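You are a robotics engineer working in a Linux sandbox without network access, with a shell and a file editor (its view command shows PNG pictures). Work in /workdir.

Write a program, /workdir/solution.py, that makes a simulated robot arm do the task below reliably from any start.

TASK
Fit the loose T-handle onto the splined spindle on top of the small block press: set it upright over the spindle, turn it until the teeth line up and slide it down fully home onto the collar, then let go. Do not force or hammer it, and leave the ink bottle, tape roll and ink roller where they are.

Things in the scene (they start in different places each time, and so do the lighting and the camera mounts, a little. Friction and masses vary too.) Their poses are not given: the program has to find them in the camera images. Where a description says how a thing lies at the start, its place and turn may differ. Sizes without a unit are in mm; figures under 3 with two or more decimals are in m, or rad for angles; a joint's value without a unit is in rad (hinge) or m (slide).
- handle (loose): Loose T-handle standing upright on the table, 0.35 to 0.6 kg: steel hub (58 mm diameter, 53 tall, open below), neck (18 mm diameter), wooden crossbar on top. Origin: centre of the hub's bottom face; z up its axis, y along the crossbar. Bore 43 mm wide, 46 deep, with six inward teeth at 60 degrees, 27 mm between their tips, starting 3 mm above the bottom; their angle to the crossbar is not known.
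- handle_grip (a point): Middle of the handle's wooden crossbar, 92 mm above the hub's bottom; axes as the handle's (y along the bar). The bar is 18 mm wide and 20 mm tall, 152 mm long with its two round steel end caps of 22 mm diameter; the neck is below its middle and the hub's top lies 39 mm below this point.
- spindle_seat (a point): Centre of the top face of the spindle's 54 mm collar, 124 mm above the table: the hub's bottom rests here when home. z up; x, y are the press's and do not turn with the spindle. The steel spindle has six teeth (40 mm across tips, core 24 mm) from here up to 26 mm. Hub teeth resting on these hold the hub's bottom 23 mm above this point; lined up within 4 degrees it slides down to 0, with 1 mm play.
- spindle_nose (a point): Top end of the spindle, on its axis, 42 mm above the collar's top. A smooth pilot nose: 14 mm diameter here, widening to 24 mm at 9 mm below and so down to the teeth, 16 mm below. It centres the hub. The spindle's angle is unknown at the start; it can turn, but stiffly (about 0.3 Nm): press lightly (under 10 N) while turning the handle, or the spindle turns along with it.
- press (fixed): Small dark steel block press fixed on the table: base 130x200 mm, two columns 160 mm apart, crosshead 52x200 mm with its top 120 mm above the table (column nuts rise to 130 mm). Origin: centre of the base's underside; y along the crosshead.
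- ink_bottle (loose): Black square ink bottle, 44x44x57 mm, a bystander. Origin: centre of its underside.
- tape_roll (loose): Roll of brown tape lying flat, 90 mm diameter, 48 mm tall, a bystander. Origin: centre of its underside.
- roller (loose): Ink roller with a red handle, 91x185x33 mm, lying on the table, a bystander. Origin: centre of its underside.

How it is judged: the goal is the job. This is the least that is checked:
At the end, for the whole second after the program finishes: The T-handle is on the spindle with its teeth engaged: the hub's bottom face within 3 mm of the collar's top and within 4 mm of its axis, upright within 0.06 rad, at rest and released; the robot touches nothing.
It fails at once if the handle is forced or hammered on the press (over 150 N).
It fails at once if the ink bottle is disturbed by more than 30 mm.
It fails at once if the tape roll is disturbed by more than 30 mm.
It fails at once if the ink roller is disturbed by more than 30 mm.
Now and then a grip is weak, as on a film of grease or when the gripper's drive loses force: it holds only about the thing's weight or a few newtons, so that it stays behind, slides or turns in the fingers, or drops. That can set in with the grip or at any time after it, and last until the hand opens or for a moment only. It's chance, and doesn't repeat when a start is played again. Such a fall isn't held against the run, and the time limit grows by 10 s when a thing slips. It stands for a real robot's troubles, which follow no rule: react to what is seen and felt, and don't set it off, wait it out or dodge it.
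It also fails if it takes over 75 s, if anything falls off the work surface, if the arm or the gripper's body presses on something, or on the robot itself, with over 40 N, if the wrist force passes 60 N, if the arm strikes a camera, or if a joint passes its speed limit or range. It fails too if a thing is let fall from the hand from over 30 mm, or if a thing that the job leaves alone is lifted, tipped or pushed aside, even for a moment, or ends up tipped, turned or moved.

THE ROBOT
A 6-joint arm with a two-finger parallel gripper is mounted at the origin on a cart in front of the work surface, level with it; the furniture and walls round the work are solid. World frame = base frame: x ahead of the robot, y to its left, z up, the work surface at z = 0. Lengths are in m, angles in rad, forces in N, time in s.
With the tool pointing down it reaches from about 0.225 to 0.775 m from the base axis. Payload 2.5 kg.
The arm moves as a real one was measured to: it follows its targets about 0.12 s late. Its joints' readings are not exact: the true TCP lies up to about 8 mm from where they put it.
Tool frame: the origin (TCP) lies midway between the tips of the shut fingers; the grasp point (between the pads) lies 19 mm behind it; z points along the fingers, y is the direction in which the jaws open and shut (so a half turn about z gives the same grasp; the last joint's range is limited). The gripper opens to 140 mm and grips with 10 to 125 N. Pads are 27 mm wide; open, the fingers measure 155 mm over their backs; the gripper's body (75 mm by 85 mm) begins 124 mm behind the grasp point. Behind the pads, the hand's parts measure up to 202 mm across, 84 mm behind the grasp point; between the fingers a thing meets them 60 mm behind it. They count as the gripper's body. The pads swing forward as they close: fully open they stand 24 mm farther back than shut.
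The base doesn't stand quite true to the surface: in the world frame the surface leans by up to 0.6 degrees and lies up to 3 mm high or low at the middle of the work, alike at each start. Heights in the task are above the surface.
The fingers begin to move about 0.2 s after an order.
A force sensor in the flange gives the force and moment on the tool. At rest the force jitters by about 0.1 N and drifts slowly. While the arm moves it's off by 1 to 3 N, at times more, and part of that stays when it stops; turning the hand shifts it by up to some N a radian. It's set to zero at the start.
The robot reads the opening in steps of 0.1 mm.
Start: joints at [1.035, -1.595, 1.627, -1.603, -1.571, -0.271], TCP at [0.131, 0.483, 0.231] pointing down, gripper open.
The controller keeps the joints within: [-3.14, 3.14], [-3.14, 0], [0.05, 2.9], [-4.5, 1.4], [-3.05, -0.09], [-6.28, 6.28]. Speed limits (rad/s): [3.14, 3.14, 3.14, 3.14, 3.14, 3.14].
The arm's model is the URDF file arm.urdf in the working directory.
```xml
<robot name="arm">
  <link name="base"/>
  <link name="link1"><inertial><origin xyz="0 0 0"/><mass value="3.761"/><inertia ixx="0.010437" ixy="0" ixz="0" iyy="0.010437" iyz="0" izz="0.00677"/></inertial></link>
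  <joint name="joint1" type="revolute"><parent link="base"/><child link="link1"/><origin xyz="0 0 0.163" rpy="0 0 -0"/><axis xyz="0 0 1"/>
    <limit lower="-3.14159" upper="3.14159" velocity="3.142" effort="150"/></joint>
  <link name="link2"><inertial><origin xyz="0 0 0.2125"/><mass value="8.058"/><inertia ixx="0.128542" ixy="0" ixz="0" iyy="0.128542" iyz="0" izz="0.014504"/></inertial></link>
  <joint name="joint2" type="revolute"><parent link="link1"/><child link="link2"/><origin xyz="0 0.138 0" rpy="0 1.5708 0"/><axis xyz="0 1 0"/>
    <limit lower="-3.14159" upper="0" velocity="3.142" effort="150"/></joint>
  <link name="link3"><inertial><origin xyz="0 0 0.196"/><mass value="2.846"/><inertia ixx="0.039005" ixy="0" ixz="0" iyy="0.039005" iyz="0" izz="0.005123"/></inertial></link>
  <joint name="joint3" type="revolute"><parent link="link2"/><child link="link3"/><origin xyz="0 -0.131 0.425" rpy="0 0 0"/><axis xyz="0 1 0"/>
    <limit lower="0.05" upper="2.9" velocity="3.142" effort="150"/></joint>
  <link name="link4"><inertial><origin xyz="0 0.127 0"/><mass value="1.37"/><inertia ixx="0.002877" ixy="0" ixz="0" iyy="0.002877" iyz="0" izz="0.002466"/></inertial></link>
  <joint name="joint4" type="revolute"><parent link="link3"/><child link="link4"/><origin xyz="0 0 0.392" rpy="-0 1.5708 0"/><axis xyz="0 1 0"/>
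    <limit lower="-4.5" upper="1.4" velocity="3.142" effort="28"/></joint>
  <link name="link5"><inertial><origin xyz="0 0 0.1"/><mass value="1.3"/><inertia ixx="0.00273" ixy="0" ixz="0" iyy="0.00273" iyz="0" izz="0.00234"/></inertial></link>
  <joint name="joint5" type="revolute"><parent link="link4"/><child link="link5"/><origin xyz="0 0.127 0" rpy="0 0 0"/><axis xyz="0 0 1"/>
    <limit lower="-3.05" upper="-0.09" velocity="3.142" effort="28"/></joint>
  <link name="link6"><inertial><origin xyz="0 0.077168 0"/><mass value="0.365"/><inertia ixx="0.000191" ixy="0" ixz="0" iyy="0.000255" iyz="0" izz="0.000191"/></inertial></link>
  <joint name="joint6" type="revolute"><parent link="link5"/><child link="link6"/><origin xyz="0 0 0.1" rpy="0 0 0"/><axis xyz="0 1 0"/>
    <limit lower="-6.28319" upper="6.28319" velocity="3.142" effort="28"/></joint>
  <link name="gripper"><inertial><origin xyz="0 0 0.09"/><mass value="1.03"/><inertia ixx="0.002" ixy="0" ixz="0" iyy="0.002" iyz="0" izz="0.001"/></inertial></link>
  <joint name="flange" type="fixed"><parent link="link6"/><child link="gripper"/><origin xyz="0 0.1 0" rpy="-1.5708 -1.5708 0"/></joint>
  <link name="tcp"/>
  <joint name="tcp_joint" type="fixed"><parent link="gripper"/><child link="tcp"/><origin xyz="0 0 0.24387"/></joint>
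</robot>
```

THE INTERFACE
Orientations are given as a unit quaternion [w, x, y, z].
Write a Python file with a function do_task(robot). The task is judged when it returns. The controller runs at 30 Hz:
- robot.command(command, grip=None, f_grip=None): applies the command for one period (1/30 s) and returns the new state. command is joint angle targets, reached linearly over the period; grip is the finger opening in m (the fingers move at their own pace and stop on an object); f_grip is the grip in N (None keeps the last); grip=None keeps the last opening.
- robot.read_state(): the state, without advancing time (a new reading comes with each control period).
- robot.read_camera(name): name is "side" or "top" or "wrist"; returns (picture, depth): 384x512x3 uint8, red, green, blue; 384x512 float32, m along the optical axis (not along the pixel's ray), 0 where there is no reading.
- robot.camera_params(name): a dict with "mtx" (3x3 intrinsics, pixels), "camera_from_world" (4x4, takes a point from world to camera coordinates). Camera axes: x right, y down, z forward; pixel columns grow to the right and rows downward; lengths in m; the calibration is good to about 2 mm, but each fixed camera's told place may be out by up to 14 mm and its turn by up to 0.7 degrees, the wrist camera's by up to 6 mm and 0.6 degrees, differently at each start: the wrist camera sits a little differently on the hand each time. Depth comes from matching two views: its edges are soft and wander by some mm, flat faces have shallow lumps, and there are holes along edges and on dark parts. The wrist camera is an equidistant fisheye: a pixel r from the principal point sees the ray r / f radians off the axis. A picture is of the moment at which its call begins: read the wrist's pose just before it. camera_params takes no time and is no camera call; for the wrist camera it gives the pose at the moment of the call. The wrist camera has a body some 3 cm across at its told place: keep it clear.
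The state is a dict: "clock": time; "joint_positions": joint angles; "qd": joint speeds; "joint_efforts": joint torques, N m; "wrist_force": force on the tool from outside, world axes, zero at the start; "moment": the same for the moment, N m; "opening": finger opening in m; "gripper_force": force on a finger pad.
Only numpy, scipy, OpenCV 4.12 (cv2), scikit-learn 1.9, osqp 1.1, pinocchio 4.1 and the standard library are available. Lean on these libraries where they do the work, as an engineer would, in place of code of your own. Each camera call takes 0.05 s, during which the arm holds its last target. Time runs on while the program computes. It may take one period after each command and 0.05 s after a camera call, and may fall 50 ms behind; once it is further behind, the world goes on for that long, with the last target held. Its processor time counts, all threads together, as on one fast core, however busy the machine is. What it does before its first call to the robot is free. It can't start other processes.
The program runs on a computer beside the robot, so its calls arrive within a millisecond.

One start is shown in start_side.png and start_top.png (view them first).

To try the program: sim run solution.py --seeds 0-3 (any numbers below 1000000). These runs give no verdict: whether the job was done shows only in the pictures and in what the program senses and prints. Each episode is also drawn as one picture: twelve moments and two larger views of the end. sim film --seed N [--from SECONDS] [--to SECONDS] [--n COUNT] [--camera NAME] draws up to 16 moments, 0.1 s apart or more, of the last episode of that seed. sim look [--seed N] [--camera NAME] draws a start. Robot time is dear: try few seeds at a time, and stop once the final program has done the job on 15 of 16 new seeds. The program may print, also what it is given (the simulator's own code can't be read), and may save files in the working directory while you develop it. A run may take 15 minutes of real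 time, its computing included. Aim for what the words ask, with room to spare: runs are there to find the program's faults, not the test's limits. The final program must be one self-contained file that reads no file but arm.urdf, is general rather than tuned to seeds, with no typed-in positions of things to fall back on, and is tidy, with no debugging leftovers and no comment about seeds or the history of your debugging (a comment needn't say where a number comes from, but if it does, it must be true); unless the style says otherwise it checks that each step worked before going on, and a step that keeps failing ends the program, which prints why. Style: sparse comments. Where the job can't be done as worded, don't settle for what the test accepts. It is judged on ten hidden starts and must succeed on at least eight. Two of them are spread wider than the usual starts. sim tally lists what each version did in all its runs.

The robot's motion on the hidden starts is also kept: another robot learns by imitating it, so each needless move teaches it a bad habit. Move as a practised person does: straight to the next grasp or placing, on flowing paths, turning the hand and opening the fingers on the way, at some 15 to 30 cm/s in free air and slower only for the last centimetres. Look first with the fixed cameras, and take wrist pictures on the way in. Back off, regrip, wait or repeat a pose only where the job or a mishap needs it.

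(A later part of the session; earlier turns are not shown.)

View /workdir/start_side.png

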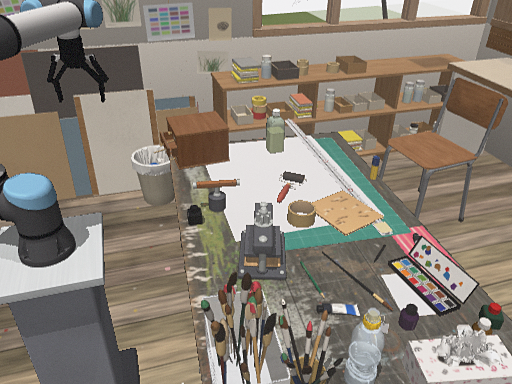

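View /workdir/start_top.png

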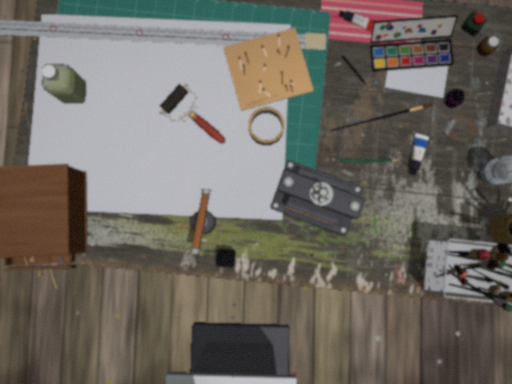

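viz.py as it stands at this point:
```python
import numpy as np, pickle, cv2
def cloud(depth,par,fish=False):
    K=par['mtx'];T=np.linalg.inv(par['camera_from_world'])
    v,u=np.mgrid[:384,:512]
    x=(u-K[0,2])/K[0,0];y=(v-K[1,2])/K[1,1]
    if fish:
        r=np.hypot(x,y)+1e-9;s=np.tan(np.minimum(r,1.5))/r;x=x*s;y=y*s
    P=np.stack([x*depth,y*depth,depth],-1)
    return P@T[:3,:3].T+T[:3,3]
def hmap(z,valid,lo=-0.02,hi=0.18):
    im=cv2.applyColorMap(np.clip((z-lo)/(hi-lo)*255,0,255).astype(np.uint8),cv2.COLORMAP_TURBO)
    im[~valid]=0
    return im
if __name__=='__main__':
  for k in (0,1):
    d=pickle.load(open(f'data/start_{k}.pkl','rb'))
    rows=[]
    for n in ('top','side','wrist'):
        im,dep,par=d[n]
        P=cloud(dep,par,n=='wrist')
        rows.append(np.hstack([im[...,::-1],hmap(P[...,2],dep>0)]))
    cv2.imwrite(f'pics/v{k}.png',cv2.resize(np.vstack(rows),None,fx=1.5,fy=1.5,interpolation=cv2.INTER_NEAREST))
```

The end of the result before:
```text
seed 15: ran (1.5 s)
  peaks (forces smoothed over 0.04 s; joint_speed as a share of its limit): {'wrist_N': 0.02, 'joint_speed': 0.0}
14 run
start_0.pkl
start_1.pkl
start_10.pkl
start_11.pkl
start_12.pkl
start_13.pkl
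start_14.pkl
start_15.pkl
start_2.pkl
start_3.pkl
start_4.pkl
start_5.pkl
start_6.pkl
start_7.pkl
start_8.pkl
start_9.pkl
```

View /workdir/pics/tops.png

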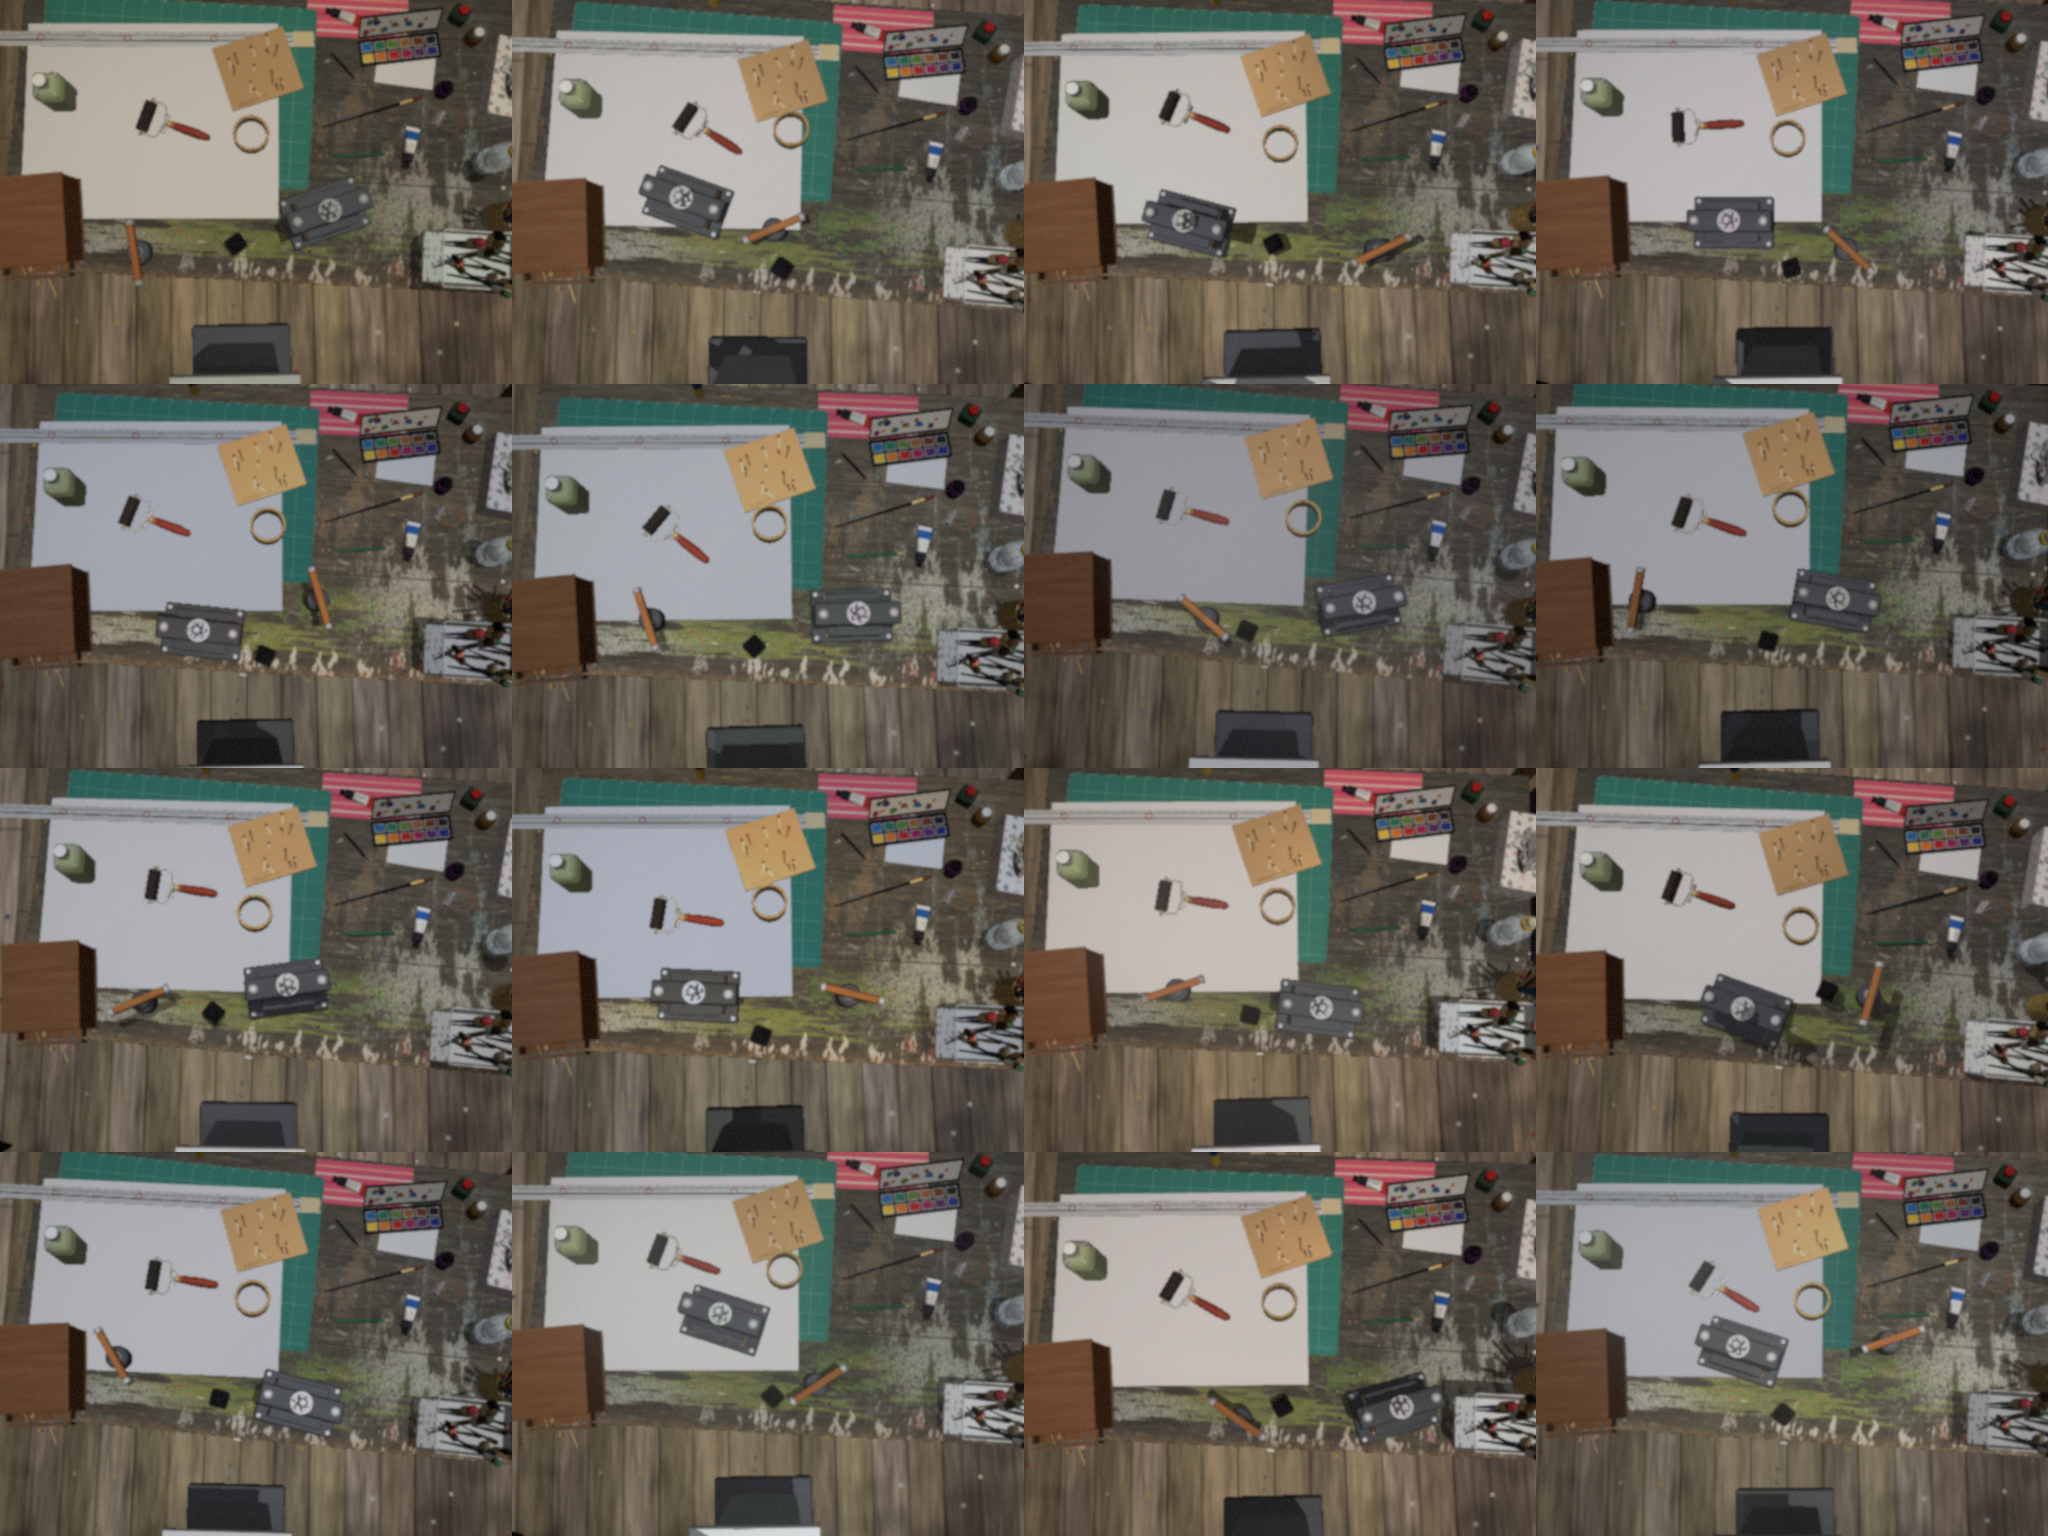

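```bash
cd /workdir; cat > coarse.py <<'E'
import numpy as np, cv2, pickle, time
from viz import cloud,hmap
CELL=0.004
LO=np.array([0.1,-0.8]); SH=(200,400)
def table_plane(P):
    P=P[np.abs(P[:,2])<0.04]
    P=P[::11]
    A=np.c_[P[:,:2],np.ones(len(P))]
    c=np.array([0,0,np.median(P[:,2])])
    for tol in (0.02,0.01,0.006,0.005):
        k=np.abs(A@c-P[:,2])<tol
        c=np.linalg.lstsq(A[k],P[k,2],rcond=None)[0]
    return c
def height_map(dep,par):
    P=cloud(dep,par)[dep>0]
    c=table_plane(P)
    h=P[:,2]-P[:,:2]@c[:2]-c[2]
    ij=np.round((P[:,:2]-LO)/CELL).astype(int)
    k=(ij>=0).all(1)&(ij<SH).all(1)
    H=np.full(SH,-1,np.float32)
    np.maximum.at(H,(ij[k,0],ij[k,1]),h[k].astype(np.float32))
    return H,c
def match(inside,around,half_len,half_w,gap):
    n=int((half_len+0.04)/CELL)
    x,y=np.mgrid[-n:n+1,-n:n+1]*CELL
    best=(-9,)
    for a in np.arange(0,np.pi,np.pi/24):
        l=np.abs(x*np.cos(a)+y*np.sin(a));w=np.abs(-x*np.sin(a)+y*np.cos(a))
        core=((l<half_len)&(w<half_w)).astype(np.float32)
        ring=((l<half_len+gap+0.012)&(w<half_w+gap+0.012)&~((l<half_len+gap)&(w<half_w+gap))).astype(np.float32)
        s=cv2.filter2D(inside,-1,core/core.sum())-cv2.filter2D(around,-1,ring/ring.sum())
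        i=np.unravel_index(s.argmax(),s.shape)
        if s[i]>best[0]: best=(s[i],LO+np.array(i)*CELL,a)
    return best
if __name__=='__main__':
    ims=[]
    for k in range(16):
        d=pickle.load(open(f'data/start_{k}.pkl','rb'))
        t=time.process_time()
        H,c=height_map(*d['top'][1:])
        b=match(((H>0.08)&(H<0.115)).astype(np.float32),(H>0.07).astype(np.float32),0.074,0.008,0.01)
        p=match(((H>0.105)&(H<0.175)).astype(np.float32),(H>0.1).astype(np.float32),0.098,0.024,0.01)
        print(k,np.round(c,4),b,p,round(time.process_time()-t,3))
        im=hmap(H,H>-0.5)
        for r,L in((b,.076),(p,.1)):
            e=np.array([np.cos(r[2]),np.sin(r[2])])*L
            cv2.line(im,tuple(((r[1]-e-LO)/CELL).astype(int)[::-1].tolist()),tuple(((r[1]+e-LO)/CELL).astype(int)[::-1].tolist()),(255,255,255),1)
        ims.append(im[::-1,::-1])
    cv2.imwrite('pics/hm.png',np.vstack([np.hstack(ims[i*4:i*4+4]) for i in range(4)]))
E
python3 coarse.py
```

View /workdir/pics/hm.png

```text
0 [-0.0054  0.0067 -0.0008] (np.float32(0.84563756), array([0.448, 0.248]), np.float64(0.1308996938995747)) (np.float32(0.93039054), array([ 0.528, -0.204]), np.float64(1.832595714594046)) 0.543
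1 [-0.0073 -0.0012  0.0192] (np.float32(0.8979592), array([ 0.536, -0.048]), np.float64(1.9634954084936205)) (np.float32(0.923339), array([0.604, 0.164]), np.float64(1.1780972450961724)) 0.408
2 [-0.0003  0.0014  0.0176] (np.float32(0.877551), array([ 0.464, -0.28 ]), np.float64(1.9634954084936205)) (np.float32(0.91511035), array([0.544, 0.184]), np.float64(1.308996938995747)) 0.411
3 [-0.0065 -0.0109  0.014 ] (np.float32(0.90225565), array([ 0.456, -0.184]), np.float64(0.7853981633974483)) (np.float32(0.89354277), array([0.532, 0.096]), np.float64(1.5707963267948966)) 0.398
4 [-0.0057 -0.0025  0.0036] (np.float32(0.9261745), array([ 0.552, -0.2  ]), np.float64(0.2617993877991494)) (np.float32(0.94529915), array([0.48 , 0.088]), np.float64(1.4398966328953218)) 0.399
5 [-0.0089 -0.0013 -0.0103] (np.float32(0.9127517), array([0.528, 0.236]), np.float64(0.2617993877991494)) (np.float32(0.9633508), array([ 0.52 , -0.256]), np.float64(1.5707963267948966)) 0.406
6 [-0.0008 -0.0086  0.0046] (np.float32(0.9115646), array([0.488, 0.116]), np.float64(0.916297857297023)) (np.float32(0.9213675), array([ 0.532, -0.256]), np.float64(1.7016960206944711)) 0.396
7 [ 0.0071 -0.001   0.0014] (np.float32(0.8389262), array([0.54 , 0.288]), np.float64(3.010692959690218)) (np.float32(0.8896435), array([ 0.54 , -0.172]), np.float64(1.308996938995747)) 0.39
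8 [-0.0021 -0.003   0.0102] (np.float32(0.8979592), array([0.52 , 0.252]), np.float64(1.9634954084936205)) (np.float32(0.8888889), array([ 0.556, -0.1  ]), np.float64(1.7016960206944711)) 0.392
9 [-0.0048 -0.0032  0.0104] (np.float32(0.86577183), array([ 0.524, -0.26 ]), np.float64(1.308996938995747)) (np.float32(0.9196581), array([0.54 , 0.116]), np.float64(1.4398966328953218)) 0.395
10 [-0.0064  0.0078  0.0015] (np.float32(0.8187919), array([0.54 , 0.192]), np.float64(1.832595714594046)) (np.float32(0.95726496), array([ 0.484, -0.156]), np.float64(1.4398966328953218)) 0.392
11 [-0.0111 -0.0035  0.0103] (np.float32(0.8590604), array([ 0.528, -0.228]), np.float64(2.8797932657906435)) (np.float32(0.91511035), array([0.492, 0.068]), np.float64(1.308996938995747)) 0.403
12 [ 0.003   0.0041 -0.001 ] (np.float32(0.8503401), array([0.572, 0.296]), np.float64(0.6544984694978735)) (np.float32(0.9083192), array([ 0.468, -0.152]), np.float64(1.308996938995747)) 0.386
13 [0.0068 0.0008 0.0083] (np.float32(0.7986577), array([ 0.504, -0.148]), np.float64(2.0943951023931953)) (np.float32(0.8985857), array([0.668, 0.072]), np.float64(1.1780972450961724)) 0.384
14 [-0.0058 -0.0035  0.0102] (np.float32(0.8707483), array([0.448, 0.068]), np.float64(0.916297857297023)) (np.float32(0.9286927), array([ 0.464, -0.3  ]), np.float64(1.832595714594046)) 0.388
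15 [-0.009   0.0024  0.0148] (np.float32(0.8322148), array([ 0.616, -0.272]), np.float64(1.832595714594046)) (np.float32(0.9148211), array([0.596, 0.088]), np.float64(1.1780972450961724)) 0.384
```

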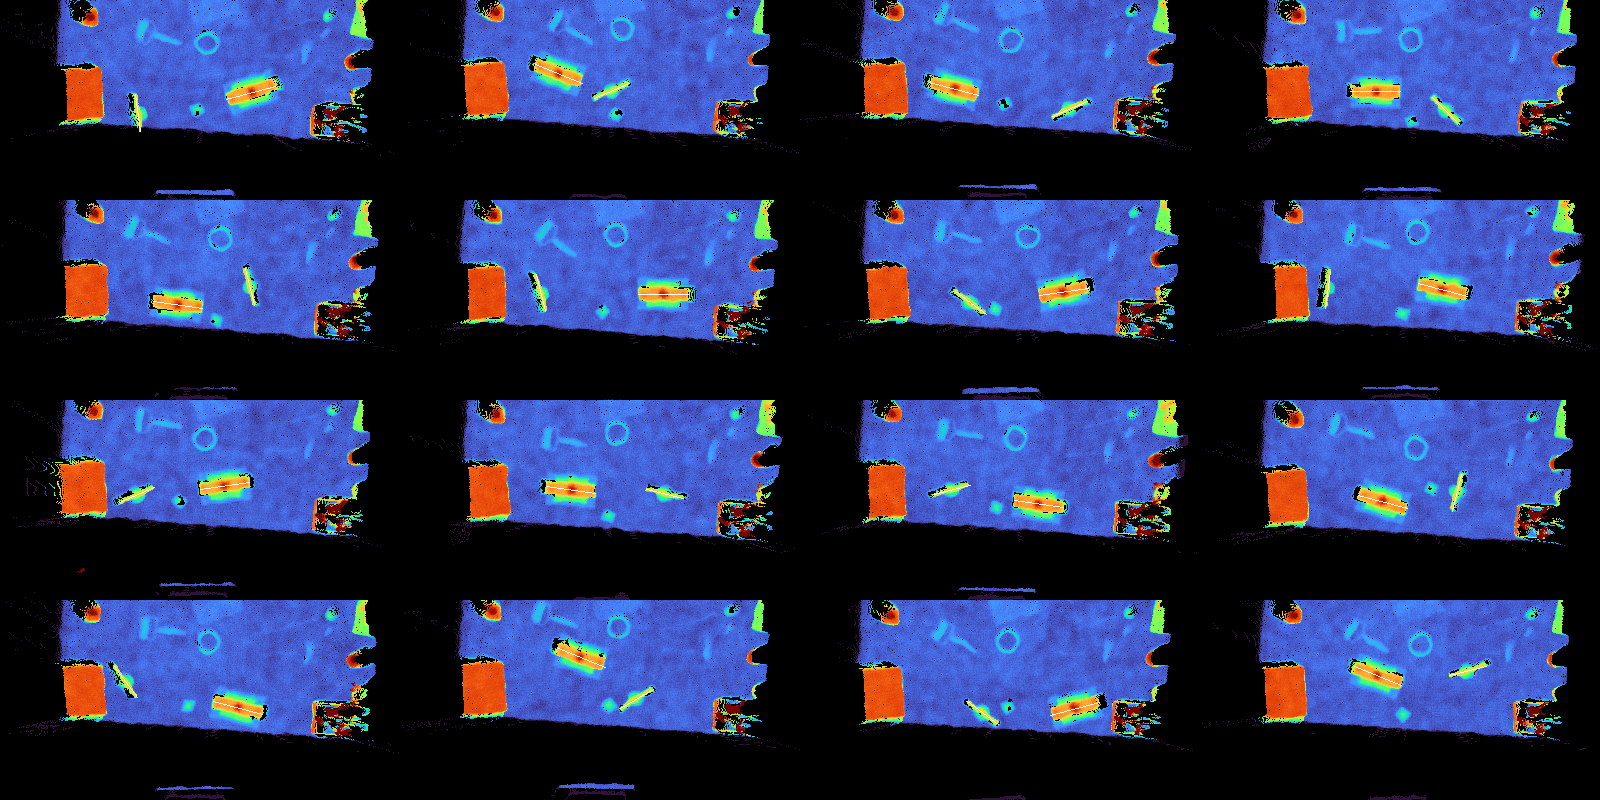

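```bash
cd /workdir; python3 - <<'E'
src=open('viz.py').read().split("if __name__")[0]+open('coarse.py').read().split("if __name__")[0].replace('from viz import cloud,hmap','')
src+='''
import pinocchio as pin, os
M=pin.buildModelFromUrdf('arm.urdf');D=M.createData();F=M.getFrameId('tcp')
def fk(q):
    pin.framesForwardKinematics(M,D,q);return D.oMf[F].copy()
def down(y):
    c,s=np.cos(y),np.sin(y);return np.array([[c,s,0],[s,-c,0],[0,0,-1.]])
def ik(p,R,q):
    q=q.copy()
    for _ in range(10):
        T=fk(q);e=np.r_[p-T.translation,pin.log3(R@T.rotation.T)]
        if np.abs(e).max()<1e-6:break
        q+=np.linalg.solve(pin.computeFrameJacobian(M,D,q,F,pin.LOCAL_WORLD_ALIGNED),e)
    return q
def do_task(robot):
    log={'st':[],'pic':[]}
    s=robot.read_state();S={'q':s['joint_positions'].copy()}
    T=fk(S['q']);S['p']=T.translation.copy();S['y']=np.arctan2(T.rotation[1,0],T.rotation[0,0])
    print(T)
    def pic(tag):
        st=robot.read_state();par=robot.camera_params('wrist');im,d=robot.read_camera('wrist')
        log['pic'].append((tag,st,par,im,d));return im,d,par
    def step(p,y,**k):
        S['q']=ik(p,down(y),S['q']);S['p']=np.array(p);S['y']=y
        st=robot.command(S['q'],**k);log['st'].append((S['q'].copy(),st));return st
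    def go(p,y,T,every=0,tag='',**k):
        p0,y0=S['p'].copy(),S['y'];n=int(T*30)
        for i in range(1,n+1):
            u=i/n;u=u**3*(10-15*u+6*u*u)
            step(p0+(np.array(p)-p0)*u,y0+(y-y0)*u,**k)
            if every and i%every==0:pic(tag)
    def hold(n,**k):
        for i in range(n):st=step(S['p'],S['y'],**k)
        return st
    pic('start')
    _,dep=robot.read_camera('top')
    H,c=height_map(dep,robot.camera_params('top'))
    b=match(((H>0.08)&(H<0.115)).astype(np.float32),(H>0.07).astype(np.float32),0.074,0.008,0.01)
    p=match(((H>0.105)&(H<0.175)).astype(np.float32),(H>0.1).astype(np.float32),0.098,0.024,0.01)
    print(robot.read_state()['clock'])
    wrap=lambda a,r:r+(a-r+np.pi/2)%np.pi-np.pi/2
    y=wrap(b[2],0.3)
    go([*b[1],0.22],y,2.5,10,'app',grip=0.06)
    hold(6);im,d,par=pic('above')
    P=cloud(d,par,True)[d>0];P=P[(np.linalg.norm(P[:,:2]-b[1],axis=1)<0.1)&(P[:,2]>0.085)&(P[:,2]<0.115)]
    (cx,cy),(w,h),a=cv2.minAreaRect(P[:,:2].astype(np.float32));a=np.radians(a)+(np.pi/2 if h>w else 0)
    print(cx,cy,w,h,a,b,np.median(P[:,2]))
    y=wrap(a,y);z=np.median(P[:,2])-0.035
    go([cx,cy,0.14],y,0.8,8,'desc');go([cx,cy,z],y,1.0,10,'desc')
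    hold(4);pic('pre');hold(30,grip=0,f_grip=60);pic('grip')
    go([cx,cy,z+0.02],y,0.7);hold(10);pic('lift')
    go([cx,cy,z+0.003],y,0.6);f0=hold(10)['wrist_force']
    for i in range(90):
        st=step(S['p']-[0,0,0.0001],y)
        if st['wrist_force'][2]-f0[2]>15:break
    hold(10)
    go([cx,cy,z+0.195],y,1.3,13,'up')
    go([*p[1],z+0.195],y,2.5,5,'carry');hold(5);pic('over')
    go(S['p'],y+1.0,1.5,15,'turn');hold(10)
    log['b']=b;log['p']=p
    pickle.dump(log,open(f'data/probe_{len([f for f in os.listdir("data") if "probe" in f])}.pkl','wb'))
'''
open('probe1.py','w').write(src)
E
sim run probe1.py --seeds 0-1
```

```text
seed 0: ran (18.63 s, 0.35 s of it while the program computed)
  peaks (forces smoothed over 0.04 s; joint_speed as a share of its limit): {'wrist_N': 14.35, 'joint_speed': 0.39}
  printed:
      R =
        0.261701     0.965149  4.82686e-06
        0.965149    -0.261701 -5.99539e-06
    -4.52324e-06  6.22764e-06           -1
      p = 0.130854 0.482581 0.231193
    
    0.45
    0.5138012170791626 -0.040999628603458405 0.14474397897720337 0.10122937709093094 1.5538342543380184 (np.float32(0.86394554), array([ 0.536, -0.048]), np.float64(1.9634954084936205)) 0.10265202464208256
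seed 1: ran (20.46 s, 0.38 s of it while the program computed)
  peaks (forces smoothed over 0.04 s; joint_speed as a share of its limit): {'wrist_N': 5.94, 'joint_speed': 0.39}
  printed:
      R =
        0.261713     0.965146  4.82685e-06
        0.965146    -0.261713 -5.99543e-06
    -4.52321e-06   6.2277e-06           -1
      p = 0.130854 0.482581 0.231193
    
    0.475
    0.44509774446487427 0.23017755150794983 0.1519426703453064 0.019827866926789284 0.160233214884307 (np.float32(0.849425), array([0.444, 0.244]), np.float64(0.1308996938995747)) 0.09859222001724591
seed 0 drawn, picture: /workdir/pics/film_18_0.png
seed 1 drawn, picture: /workdir/pics/film_18_1.png
2 run
```

```bash
cd /workdir; python3 - <<'E'
import numpy as np,pickle,cv2
from viz import *
np.set_printoptions(precision=4,suppress=True,linewidth=200)
for k in (0,1):
    L=pickle.load(open(f'data/probe_{k}.pkl','rb'))
    print(k,L['b'],[p[0] for p in L['pic']])
    ims=[]
    for i,(tag,st,par,im,d) in enumerate(L['pic']):
        a=im[...,::-1].copy();cv2.putText(a,f'{i} {tag}',(5,20),0,0.7,(0,255,255),2);ims.append(cv2.resize(a,None,fx=.66,fy=.66,interpolation=cv2.INTER_AREA))
    while len(ims)%6: ims.append(ims[0]*0)
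    cv2.imwrite(f'pics/p{k}.png',np.vstack([np.hstack(ims[i:i+6]) for i in range(0,len(ims),6)]))
E
```

View /workdir/pics/p0.png

View /workdir/pics/p1.png

```text
0 (np.float32(0.86394554), array([ 0.536, -0.048]), np.float64(1.9634954084936205)) ['start', 'app', 'app', 'app', 'app', 'app', 'app', 'app', 'above', 'desc', 'desc', 'desc', 'desc', 'desc', 'desc', 'pre', 'grip', 'lift', 'up', 'up', 'up', 'carry', 'carry', 'carry', 'carry', 'carry', 'carry', 'carry', 'carry', 'carry', 'carry', 'carry', 'carry', 'carry', 'carry', 'carry', 'over', 'turn', 'turn', 'turn']
1 (np.float32(0.849425), array([0.444, 0.244]), np.float64(0.1308996938995747)) ['start', 'app', 'app', 'app', 'app', 'app', 'app', 'app', 'above', 'desc', 'desc', 'desc', 'desc', 'desc', 'desc', 'pre', 'grip', 'lift', 'up', 'up', 'up', 'carry', 'carry', 'carry', 'carry', 'carry', 'carry', 'carry', 'carry', 'carry', 'carry', 'carry', 'carry', 'carry', 'carry', 'carry', 'over', 'turn', 'turn', 'turn']
```

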